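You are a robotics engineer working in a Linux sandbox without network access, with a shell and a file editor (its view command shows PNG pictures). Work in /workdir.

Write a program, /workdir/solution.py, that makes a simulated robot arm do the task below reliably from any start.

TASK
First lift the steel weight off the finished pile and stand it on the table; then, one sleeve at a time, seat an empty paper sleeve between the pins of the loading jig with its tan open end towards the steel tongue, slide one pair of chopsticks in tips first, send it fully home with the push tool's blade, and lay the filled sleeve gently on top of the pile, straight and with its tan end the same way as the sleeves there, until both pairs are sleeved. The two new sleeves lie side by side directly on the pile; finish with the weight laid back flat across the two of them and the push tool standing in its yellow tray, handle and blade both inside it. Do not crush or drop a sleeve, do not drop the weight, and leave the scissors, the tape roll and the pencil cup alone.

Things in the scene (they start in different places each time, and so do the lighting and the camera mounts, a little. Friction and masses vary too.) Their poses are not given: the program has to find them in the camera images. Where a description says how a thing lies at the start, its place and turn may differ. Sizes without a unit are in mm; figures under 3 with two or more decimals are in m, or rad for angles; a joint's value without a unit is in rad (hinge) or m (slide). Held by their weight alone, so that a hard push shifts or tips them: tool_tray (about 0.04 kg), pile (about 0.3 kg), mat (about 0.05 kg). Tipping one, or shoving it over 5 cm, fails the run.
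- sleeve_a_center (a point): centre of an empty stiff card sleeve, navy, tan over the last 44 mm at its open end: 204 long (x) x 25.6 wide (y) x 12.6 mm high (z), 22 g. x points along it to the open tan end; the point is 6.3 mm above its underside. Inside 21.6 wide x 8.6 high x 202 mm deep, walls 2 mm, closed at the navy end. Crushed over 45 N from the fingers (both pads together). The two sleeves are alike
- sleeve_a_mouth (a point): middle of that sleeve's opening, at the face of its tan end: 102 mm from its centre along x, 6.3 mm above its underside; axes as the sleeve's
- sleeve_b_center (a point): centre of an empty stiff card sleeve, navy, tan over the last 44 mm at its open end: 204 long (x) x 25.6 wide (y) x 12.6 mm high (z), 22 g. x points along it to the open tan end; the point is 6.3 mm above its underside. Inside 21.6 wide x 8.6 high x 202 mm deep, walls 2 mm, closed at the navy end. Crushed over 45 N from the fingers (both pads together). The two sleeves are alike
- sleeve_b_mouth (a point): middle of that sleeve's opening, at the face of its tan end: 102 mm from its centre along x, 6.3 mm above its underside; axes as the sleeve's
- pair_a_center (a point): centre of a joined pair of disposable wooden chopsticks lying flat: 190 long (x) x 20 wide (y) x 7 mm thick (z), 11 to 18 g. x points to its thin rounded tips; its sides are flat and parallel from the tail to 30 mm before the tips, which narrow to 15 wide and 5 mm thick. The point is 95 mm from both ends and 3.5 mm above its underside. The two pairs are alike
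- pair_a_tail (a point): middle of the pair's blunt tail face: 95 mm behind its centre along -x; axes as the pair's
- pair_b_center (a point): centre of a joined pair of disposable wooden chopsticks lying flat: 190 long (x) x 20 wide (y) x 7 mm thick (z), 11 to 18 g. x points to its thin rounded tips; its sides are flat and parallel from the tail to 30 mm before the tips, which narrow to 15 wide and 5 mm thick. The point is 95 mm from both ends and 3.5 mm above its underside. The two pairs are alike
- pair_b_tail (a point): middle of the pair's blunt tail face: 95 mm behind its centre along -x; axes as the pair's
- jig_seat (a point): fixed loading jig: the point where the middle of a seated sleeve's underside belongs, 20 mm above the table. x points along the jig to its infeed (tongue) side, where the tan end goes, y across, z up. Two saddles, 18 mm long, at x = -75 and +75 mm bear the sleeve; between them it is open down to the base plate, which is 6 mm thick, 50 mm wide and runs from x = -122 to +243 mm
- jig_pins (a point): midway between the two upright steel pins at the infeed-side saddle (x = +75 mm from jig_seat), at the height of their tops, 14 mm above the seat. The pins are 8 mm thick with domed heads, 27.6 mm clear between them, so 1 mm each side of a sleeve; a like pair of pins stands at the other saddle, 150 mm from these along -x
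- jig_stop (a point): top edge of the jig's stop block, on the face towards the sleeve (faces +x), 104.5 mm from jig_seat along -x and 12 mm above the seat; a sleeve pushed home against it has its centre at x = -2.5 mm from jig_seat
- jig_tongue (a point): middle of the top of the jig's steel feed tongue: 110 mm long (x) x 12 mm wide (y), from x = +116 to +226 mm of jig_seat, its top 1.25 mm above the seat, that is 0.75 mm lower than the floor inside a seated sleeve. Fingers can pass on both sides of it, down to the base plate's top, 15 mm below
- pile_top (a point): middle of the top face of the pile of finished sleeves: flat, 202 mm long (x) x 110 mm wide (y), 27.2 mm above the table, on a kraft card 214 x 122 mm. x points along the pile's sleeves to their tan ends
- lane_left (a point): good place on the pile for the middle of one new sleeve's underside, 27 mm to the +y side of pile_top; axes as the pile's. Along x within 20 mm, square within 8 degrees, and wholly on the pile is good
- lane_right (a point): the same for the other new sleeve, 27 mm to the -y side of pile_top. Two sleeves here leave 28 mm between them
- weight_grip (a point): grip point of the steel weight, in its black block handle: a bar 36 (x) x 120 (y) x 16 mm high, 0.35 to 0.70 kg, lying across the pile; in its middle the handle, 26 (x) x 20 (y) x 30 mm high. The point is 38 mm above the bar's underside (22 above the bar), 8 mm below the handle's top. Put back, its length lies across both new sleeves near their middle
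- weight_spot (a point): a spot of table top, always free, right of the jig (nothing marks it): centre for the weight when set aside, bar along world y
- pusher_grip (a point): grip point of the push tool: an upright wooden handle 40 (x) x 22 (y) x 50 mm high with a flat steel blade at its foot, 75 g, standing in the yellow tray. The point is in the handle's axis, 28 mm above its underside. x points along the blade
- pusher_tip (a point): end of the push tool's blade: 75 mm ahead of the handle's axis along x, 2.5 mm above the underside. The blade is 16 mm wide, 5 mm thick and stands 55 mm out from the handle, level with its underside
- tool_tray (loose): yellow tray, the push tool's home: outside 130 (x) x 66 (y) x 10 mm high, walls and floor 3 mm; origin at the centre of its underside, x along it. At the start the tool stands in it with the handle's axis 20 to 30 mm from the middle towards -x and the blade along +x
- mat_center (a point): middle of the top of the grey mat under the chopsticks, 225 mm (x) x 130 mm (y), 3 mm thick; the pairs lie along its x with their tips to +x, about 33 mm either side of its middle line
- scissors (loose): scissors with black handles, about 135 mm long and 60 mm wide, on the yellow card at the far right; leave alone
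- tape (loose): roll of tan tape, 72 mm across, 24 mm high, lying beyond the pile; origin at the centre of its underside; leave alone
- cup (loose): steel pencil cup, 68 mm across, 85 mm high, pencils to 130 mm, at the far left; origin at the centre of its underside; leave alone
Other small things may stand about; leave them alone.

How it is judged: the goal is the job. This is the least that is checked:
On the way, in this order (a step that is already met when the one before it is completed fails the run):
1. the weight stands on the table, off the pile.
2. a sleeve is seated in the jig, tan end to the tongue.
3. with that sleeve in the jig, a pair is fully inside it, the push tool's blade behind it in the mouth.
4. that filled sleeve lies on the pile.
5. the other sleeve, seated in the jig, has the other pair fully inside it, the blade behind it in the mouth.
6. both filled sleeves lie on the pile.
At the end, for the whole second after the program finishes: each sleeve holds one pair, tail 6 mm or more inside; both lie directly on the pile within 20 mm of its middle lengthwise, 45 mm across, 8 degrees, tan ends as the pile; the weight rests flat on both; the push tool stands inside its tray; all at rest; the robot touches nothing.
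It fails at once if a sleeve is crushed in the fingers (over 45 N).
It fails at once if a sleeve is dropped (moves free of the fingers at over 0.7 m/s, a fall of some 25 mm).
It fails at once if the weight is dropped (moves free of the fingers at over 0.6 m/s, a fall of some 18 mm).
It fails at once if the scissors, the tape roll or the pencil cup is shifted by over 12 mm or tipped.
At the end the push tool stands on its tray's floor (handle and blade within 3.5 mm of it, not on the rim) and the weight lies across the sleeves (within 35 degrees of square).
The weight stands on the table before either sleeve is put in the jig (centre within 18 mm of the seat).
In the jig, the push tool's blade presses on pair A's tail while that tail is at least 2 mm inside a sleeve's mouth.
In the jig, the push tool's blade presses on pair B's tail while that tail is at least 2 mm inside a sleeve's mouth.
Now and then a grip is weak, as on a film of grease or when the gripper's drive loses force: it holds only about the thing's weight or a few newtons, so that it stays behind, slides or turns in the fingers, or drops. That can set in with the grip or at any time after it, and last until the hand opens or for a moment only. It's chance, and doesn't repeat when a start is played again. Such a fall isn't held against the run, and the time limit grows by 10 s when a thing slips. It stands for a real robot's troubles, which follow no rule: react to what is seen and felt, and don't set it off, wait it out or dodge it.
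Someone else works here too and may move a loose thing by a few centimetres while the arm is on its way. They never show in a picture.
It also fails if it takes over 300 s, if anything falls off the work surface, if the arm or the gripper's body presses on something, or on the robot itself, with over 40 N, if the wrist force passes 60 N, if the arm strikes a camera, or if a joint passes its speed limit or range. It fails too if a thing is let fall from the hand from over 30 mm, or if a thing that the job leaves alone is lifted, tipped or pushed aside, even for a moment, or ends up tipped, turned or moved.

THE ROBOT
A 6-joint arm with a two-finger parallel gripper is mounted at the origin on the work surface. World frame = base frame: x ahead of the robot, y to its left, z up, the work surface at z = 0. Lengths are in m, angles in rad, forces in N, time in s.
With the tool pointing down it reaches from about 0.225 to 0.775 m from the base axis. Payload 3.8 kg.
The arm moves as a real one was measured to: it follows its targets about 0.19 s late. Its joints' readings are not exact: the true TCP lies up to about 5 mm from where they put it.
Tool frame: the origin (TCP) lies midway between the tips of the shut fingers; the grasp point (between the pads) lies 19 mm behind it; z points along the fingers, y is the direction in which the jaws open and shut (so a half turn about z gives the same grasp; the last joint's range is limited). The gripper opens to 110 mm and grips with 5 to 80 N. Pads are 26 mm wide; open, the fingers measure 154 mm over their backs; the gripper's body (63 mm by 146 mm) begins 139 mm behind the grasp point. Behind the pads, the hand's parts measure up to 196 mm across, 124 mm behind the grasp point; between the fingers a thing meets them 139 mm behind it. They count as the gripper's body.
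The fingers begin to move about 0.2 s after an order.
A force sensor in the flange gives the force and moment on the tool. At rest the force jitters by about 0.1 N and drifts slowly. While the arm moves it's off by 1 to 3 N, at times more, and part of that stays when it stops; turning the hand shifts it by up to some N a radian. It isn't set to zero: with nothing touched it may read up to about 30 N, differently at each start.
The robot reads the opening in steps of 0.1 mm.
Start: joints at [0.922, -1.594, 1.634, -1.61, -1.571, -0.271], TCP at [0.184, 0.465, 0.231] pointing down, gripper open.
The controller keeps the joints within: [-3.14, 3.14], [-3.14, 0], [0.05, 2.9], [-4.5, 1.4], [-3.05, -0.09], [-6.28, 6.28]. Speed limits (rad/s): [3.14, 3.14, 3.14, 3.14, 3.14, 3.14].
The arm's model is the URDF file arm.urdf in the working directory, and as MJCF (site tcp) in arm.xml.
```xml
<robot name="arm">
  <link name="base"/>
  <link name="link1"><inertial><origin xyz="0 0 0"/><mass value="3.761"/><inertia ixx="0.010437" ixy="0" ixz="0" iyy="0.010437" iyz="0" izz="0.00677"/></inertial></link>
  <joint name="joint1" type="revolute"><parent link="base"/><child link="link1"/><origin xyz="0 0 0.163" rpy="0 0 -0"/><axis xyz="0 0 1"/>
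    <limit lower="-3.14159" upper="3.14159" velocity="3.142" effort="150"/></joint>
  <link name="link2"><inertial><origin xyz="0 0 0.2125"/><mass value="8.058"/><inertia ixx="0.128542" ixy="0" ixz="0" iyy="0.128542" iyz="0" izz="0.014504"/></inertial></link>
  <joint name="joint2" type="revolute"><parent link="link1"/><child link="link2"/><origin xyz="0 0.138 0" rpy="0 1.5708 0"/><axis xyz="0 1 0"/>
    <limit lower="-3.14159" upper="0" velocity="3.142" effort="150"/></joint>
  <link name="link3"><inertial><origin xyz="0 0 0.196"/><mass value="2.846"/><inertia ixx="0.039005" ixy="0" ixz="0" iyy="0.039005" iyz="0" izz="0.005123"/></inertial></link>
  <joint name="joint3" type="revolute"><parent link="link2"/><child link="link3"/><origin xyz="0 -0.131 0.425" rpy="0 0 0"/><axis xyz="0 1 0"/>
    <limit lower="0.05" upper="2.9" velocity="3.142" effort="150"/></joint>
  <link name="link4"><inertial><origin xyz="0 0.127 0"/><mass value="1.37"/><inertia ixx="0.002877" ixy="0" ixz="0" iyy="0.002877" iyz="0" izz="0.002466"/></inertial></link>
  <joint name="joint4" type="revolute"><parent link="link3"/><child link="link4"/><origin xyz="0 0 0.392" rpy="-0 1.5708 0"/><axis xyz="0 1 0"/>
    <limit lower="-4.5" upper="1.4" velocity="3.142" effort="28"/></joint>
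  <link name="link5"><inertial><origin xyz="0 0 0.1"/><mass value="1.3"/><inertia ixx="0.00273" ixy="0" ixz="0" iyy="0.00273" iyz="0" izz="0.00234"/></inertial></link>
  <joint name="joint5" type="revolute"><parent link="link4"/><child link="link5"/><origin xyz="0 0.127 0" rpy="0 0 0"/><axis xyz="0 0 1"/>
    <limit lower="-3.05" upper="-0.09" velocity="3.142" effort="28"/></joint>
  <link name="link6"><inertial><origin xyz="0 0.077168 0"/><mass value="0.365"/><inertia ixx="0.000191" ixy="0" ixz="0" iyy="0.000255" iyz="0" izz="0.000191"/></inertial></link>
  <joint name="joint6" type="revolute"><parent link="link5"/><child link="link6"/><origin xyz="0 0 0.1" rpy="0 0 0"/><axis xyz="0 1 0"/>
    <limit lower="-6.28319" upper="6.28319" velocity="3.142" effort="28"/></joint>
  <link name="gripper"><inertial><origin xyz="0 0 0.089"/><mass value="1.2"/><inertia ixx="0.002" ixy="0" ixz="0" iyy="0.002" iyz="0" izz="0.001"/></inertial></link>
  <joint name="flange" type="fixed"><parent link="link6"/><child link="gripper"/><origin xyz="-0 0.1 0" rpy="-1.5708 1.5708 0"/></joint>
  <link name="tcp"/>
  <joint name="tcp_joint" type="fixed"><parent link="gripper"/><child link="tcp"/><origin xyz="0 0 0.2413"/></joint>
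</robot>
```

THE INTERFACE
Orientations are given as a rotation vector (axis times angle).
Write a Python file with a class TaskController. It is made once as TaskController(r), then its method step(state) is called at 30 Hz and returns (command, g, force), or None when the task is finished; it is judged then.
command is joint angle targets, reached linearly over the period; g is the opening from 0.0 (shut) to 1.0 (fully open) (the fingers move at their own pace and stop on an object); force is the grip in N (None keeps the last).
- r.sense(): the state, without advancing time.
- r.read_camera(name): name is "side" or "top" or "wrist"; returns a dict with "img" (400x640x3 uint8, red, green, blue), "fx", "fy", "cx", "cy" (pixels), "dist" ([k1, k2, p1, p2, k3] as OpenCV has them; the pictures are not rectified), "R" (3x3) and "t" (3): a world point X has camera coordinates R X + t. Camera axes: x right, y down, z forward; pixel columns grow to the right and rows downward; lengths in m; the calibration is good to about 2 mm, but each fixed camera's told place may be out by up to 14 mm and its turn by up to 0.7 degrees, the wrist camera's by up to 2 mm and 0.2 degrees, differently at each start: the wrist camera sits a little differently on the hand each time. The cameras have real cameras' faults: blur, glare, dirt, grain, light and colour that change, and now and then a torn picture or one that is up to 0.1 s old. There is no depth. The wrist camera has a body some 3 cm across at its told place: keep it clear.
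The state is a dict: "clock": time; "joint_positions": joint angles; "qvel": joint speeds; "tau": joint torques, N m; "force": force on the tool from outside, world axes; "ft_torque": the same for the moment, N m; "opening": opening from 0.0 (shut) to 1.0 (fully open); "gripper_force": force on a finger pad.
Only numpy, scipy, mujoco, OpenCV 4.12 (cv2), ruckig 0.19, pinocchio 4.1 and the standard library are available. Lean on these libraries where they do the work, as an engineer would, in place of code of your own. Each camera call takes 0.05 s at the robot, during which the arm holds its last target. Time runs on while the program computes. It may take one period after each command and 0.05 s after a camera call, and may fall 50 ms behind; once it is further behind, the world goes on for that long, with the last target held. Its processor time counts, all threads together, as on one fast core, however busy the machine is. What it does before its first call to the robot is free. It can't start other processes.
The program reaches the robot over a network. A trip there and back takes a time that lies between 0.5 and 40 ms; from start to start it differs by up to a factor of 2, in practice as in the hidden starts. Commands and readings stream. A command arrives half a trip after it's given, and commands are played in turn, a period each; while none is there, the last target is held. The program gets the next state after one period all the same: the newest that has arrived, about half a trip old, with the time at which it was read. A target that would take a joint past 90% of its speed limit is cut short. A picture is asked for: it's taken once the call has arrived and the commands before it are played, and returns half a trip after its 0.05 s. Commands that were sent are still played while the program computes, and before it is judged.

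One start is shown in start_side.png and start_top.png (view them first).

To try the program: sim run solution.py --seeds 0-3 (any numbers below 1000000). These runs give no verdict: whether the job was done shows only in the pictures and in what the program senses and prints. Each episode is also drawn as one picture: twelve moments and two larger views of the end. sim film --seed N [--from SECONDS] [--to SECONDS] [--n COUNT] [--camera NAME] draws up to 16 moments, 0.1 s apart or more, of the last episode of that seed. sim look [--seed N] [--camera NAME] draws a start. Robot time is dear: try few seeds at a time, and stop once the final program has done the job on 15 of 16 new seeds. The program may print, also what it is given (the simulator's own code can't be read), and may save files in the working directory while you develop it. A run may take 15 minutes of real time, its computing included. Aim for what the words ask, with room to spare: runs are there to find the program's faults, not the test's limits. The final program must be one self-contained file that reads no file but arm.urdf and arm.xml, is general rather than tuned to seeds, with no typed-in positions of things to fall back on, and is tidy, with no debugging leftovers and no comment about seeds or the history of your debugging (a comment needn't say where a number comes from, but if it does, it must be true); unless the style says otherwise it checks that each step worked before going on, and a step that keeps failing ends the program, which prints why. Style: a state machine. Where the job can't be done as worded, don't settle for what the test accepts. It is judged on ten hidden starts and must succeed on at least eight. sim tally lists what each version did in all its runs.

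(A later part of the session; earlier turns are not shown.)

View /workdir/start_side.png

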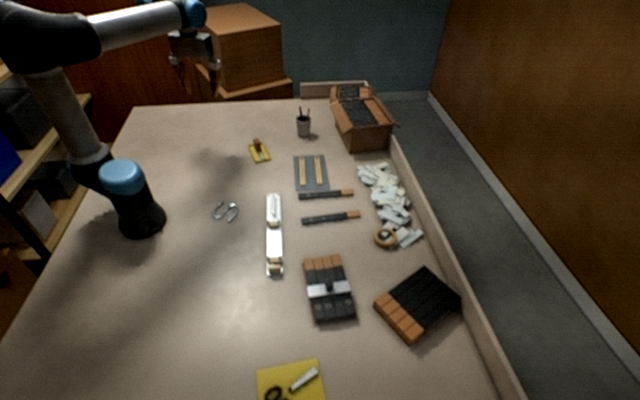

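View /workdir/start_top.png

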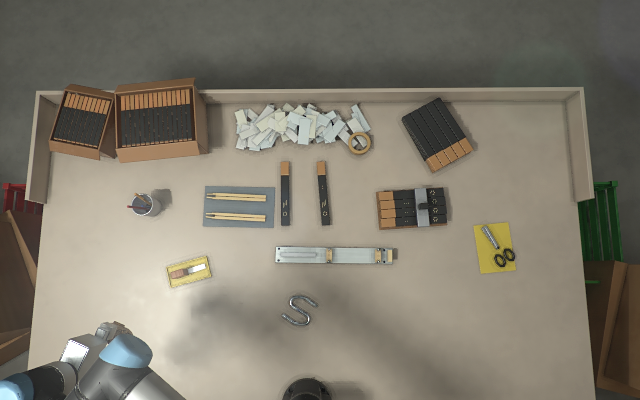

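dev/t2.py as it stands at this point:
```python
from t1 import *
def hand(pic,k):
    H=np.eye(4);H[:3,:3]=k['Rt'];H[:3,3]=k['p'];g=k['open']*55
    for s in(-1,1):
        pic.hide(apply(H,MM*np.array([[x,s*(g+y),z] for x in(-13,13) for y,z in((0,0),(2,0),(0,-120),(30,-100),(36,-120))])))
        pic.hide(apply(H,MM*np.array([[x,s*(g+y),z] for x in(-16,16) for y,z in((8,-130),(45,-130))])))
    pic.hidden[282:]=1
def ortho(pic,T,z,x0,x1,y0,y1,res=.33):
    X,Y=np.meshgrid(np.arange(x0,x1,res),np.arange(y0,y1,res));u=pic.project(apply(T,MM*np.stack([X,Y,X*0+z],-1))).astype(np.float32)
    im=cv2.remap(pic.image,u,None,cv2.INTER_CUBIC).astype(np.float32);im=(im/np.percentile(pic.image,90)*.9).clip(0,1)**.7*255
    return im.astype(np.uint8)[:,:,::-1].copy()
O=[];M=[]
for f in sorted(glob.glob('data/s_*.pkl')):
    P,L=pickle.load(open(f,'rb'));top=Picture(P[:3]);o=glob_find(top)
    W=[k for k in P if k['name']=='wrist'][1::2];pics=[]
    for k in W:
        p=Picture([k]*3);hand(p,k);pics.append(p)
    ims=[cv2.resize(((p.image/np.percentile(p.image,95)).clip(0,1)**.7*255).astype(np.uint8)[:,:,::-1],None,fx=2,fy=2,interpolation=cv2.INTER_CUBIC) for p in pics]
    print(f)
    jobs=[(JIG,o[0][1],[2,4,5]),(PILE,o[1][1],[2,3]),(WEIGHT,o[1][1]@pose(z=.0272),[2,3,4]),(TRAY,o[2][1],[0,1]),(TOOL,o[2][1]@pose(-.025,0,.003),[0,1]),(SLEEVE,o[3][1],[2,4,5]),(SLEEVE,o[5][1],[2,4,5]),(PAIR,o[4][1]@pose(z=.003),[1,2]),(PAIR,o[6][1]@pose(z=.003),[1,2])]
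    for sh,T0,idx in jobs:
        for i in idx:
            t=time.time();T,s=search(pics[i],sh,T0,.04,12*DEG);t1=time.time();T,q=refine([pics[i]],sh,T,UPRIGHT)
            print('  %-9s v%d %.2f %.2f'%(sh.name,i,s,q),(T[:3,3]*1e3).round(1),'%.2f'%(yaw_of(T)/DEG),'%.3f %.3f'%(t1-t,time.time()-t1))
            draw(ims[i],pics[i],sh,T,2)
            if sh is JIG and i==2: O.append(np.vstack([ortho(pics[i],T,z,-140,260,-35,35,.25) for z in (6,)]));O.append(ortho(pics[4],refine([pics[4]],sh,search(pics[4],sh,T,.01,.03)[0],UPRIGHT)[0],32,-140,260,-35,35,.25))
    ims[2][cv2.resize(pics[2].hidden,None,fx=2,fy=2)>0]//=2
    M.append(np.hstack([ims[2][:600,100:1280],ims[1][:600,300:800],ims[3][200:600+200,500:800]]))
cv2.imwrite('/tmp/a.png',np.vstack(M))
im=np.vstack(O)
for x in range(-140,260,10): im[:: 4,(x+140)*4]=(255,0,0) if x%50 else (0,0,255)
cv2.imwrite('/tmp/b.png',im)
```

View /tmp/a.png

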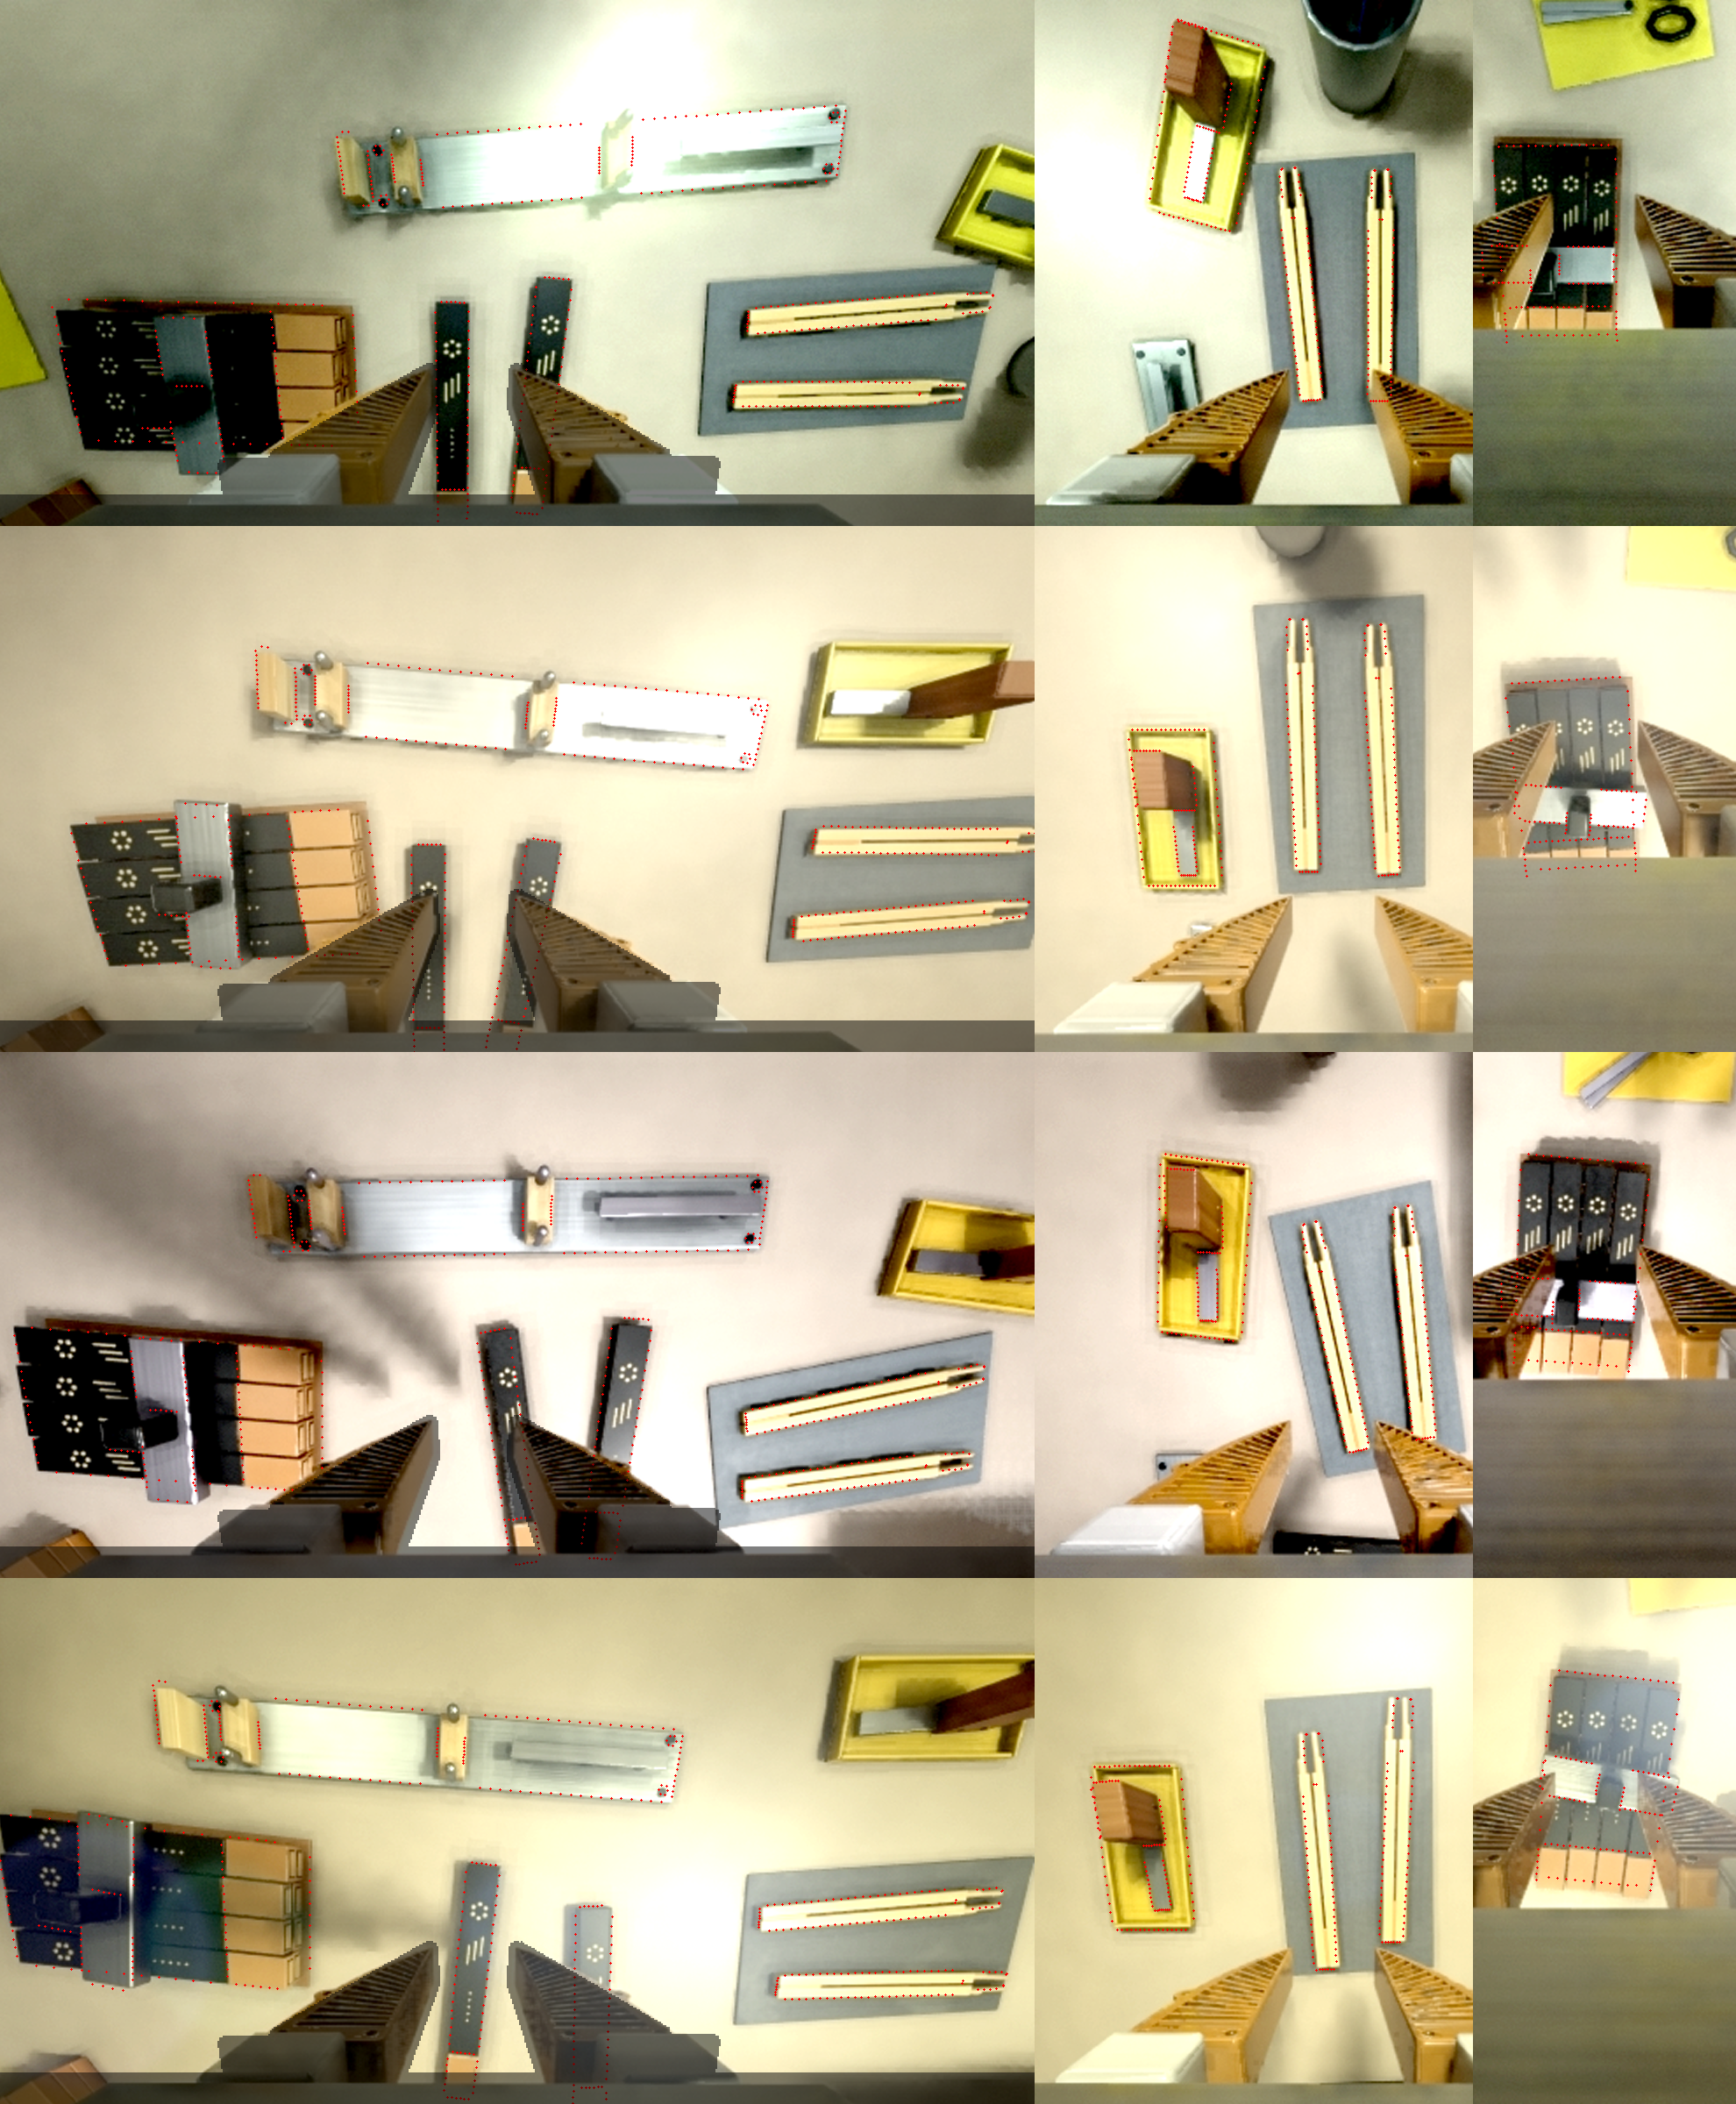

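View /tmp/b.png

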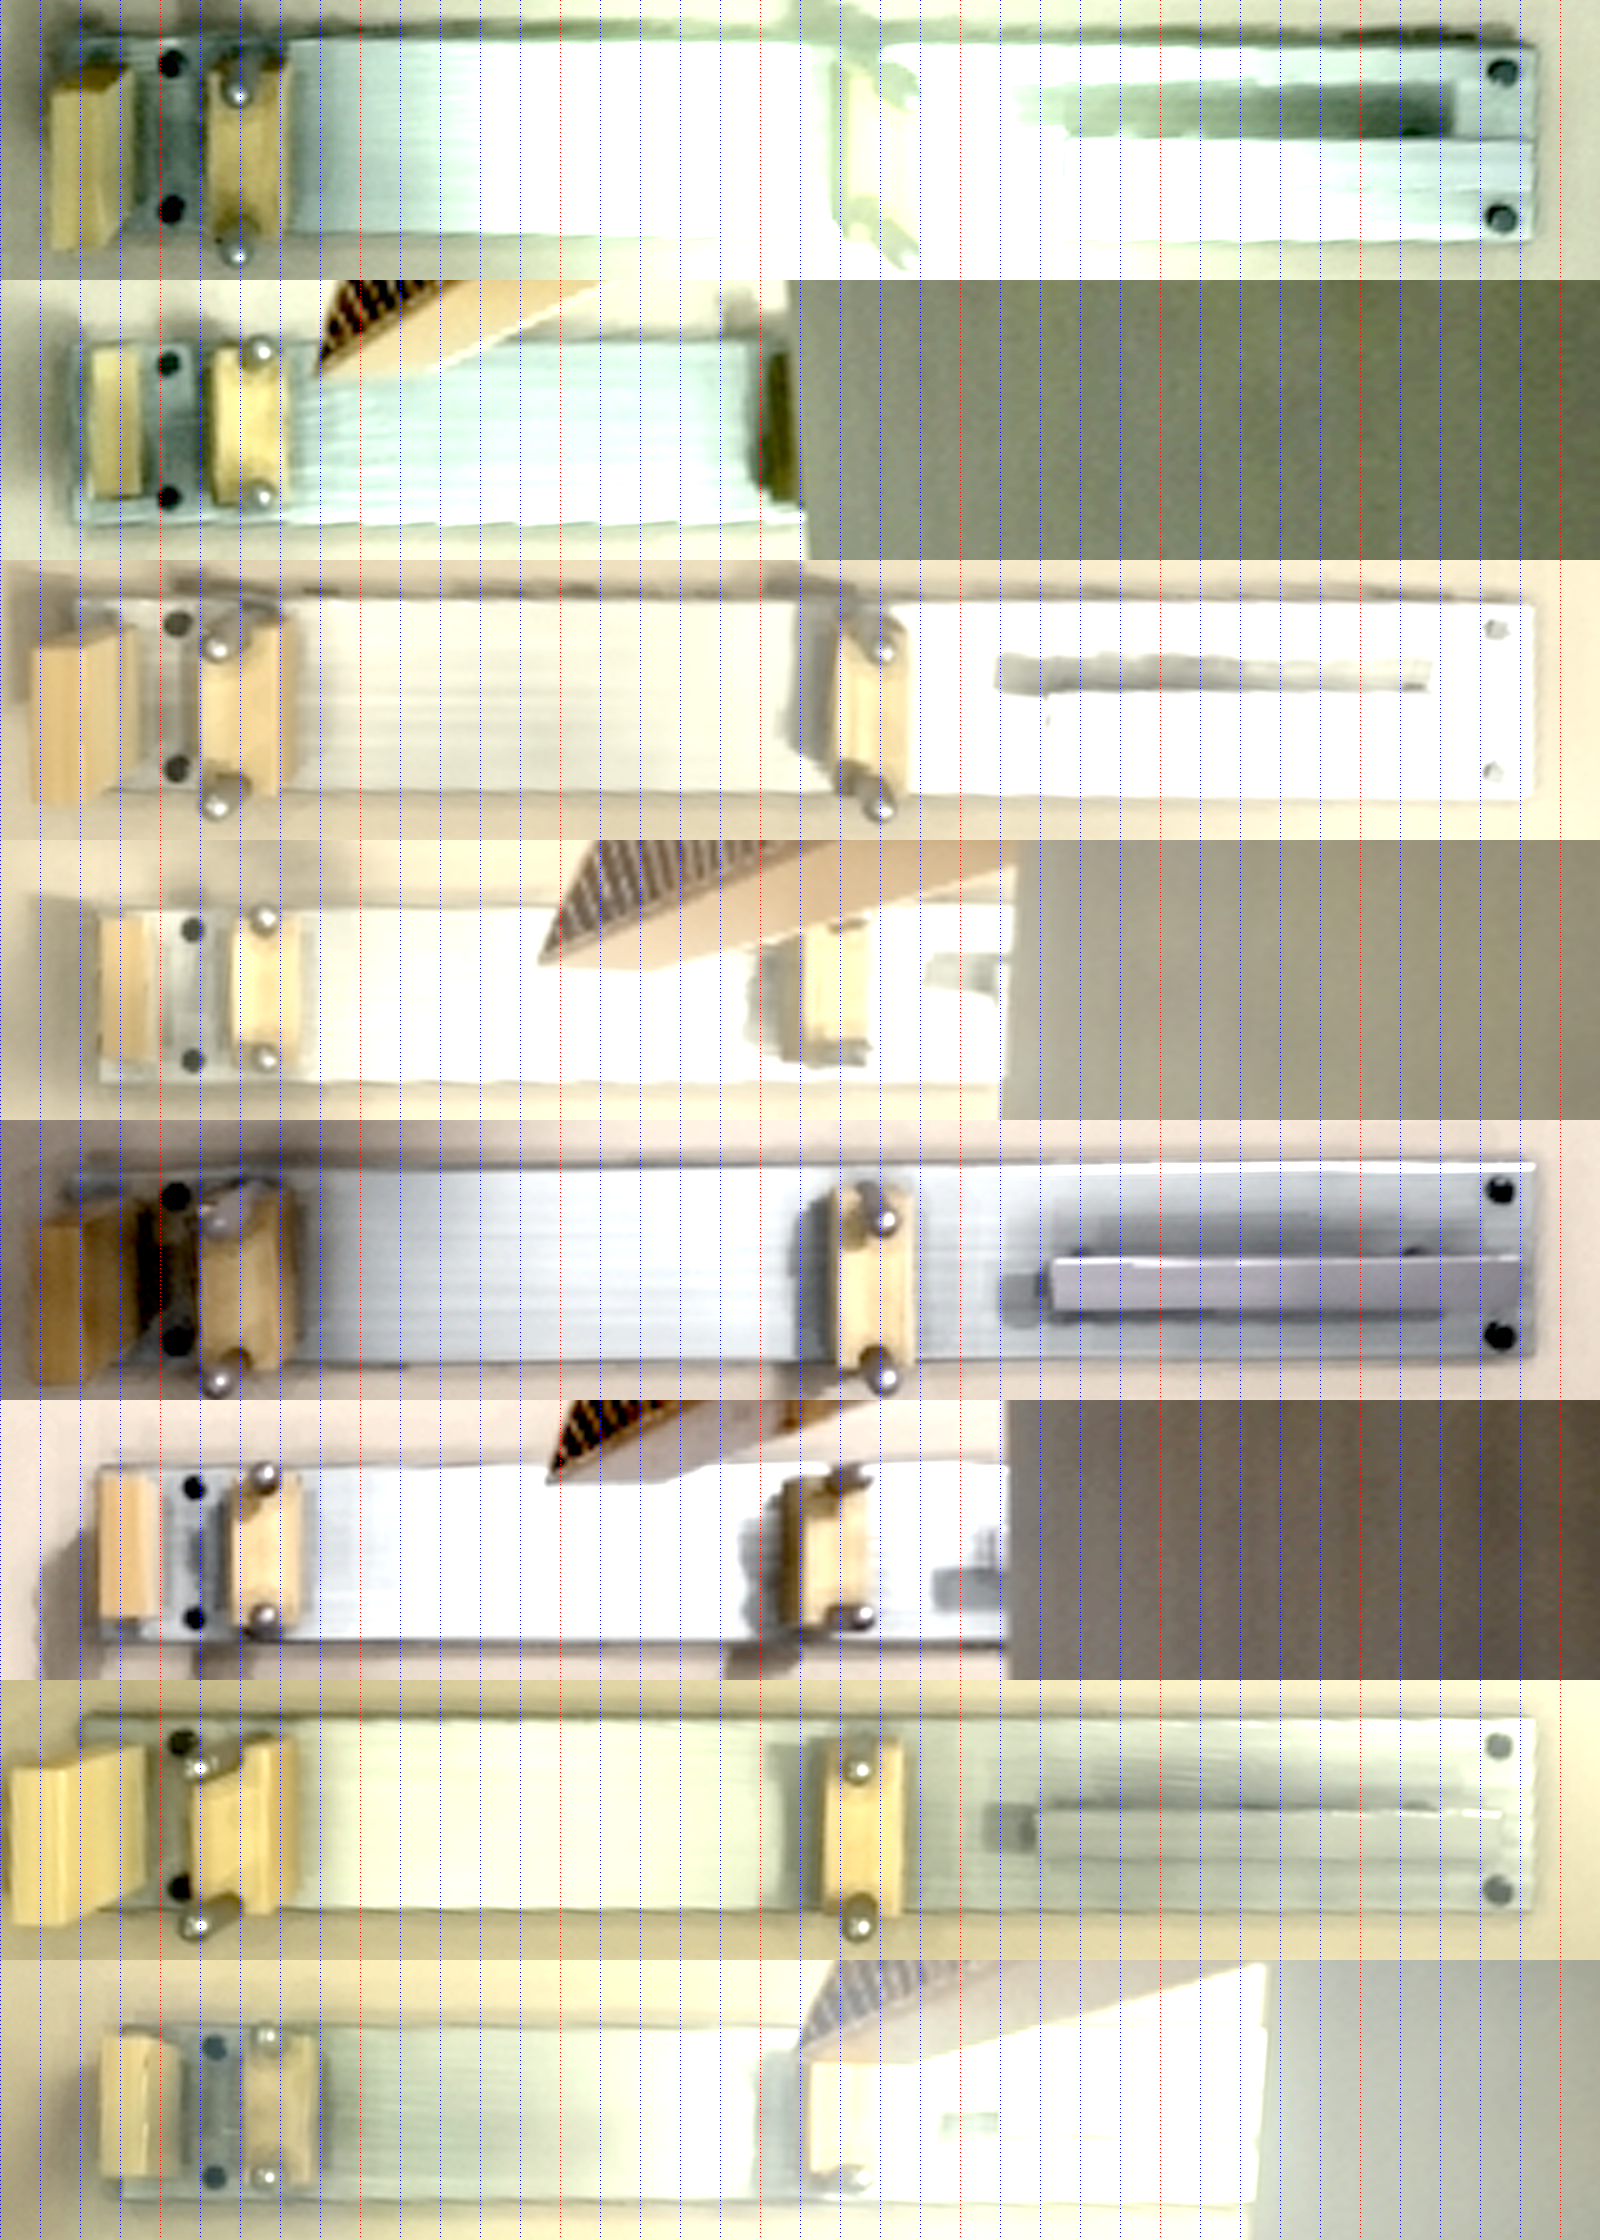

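```bash
cd /workdir; cat > dev/t3.py <<'E'
exec(open('dev/t2.py').read().split('O=[];M')[0])
O=[]
def grid(im,x0,y0,xs,ys,res=.25):
    for x in xs: im[::3,int((x-x0)/res)]=(0,0,255)
    for y in ys: im[int((y-y0)/res),::6]=(0,0,255)
    return im
for f in sorted(glob.glob('data/s_*.pkl')):
    P,L=pickle.load(open(f,'rb'));top=Picture(P[:3]);o=glob_find(top)
    W=[k for k in P if k['name']=='wrist'][1::2];pics=[]
    for k in W:
        p=Picture([k]*3);hand(p,k);pics.append(p)
    def fit(sh,T,i):
        T,s=search(pics[i],sh,T,.04,12*DEG);return refine([pics[i]],sh,T,UPRIGHT)[0]
    a=grid(ortho(pics[1],fit(PAIR,o[4][1]@pose(z=.003),1),7,-110,110,-20,20,.25),-110,-20,[-95,65,95],[-10,10])
    b=grid(ortho(pics[4],fit(SLEEVE,o[3][1],4),12.6,-110,110,-20,20,.25),-110,-20,[-102,58,102],[-12.8,12.8])
    c=grid(ortho(pics[2],fit(PILE,o[1][1],2),27.2,-120,120,-70,70,1/2.25)[:315],-120,-70,[-101,57,101],[-55,55],1/2.25)
    l=np.vstack([a,b]);c=np.vstack([c,np.zeros((l.shape[0]-c.shape[0],c.shape[1],3),np.uint8)])
    O.append(np.hstack([l,c]))
cv2.imwrite('/tmp/a.png',np.vstack(O))
E
OPENBLAS_NUM_THREADS=1 PYTHONPATH=dev:$PYTHONPATH python3 dev/t3.py
```

View /tmp/a.png

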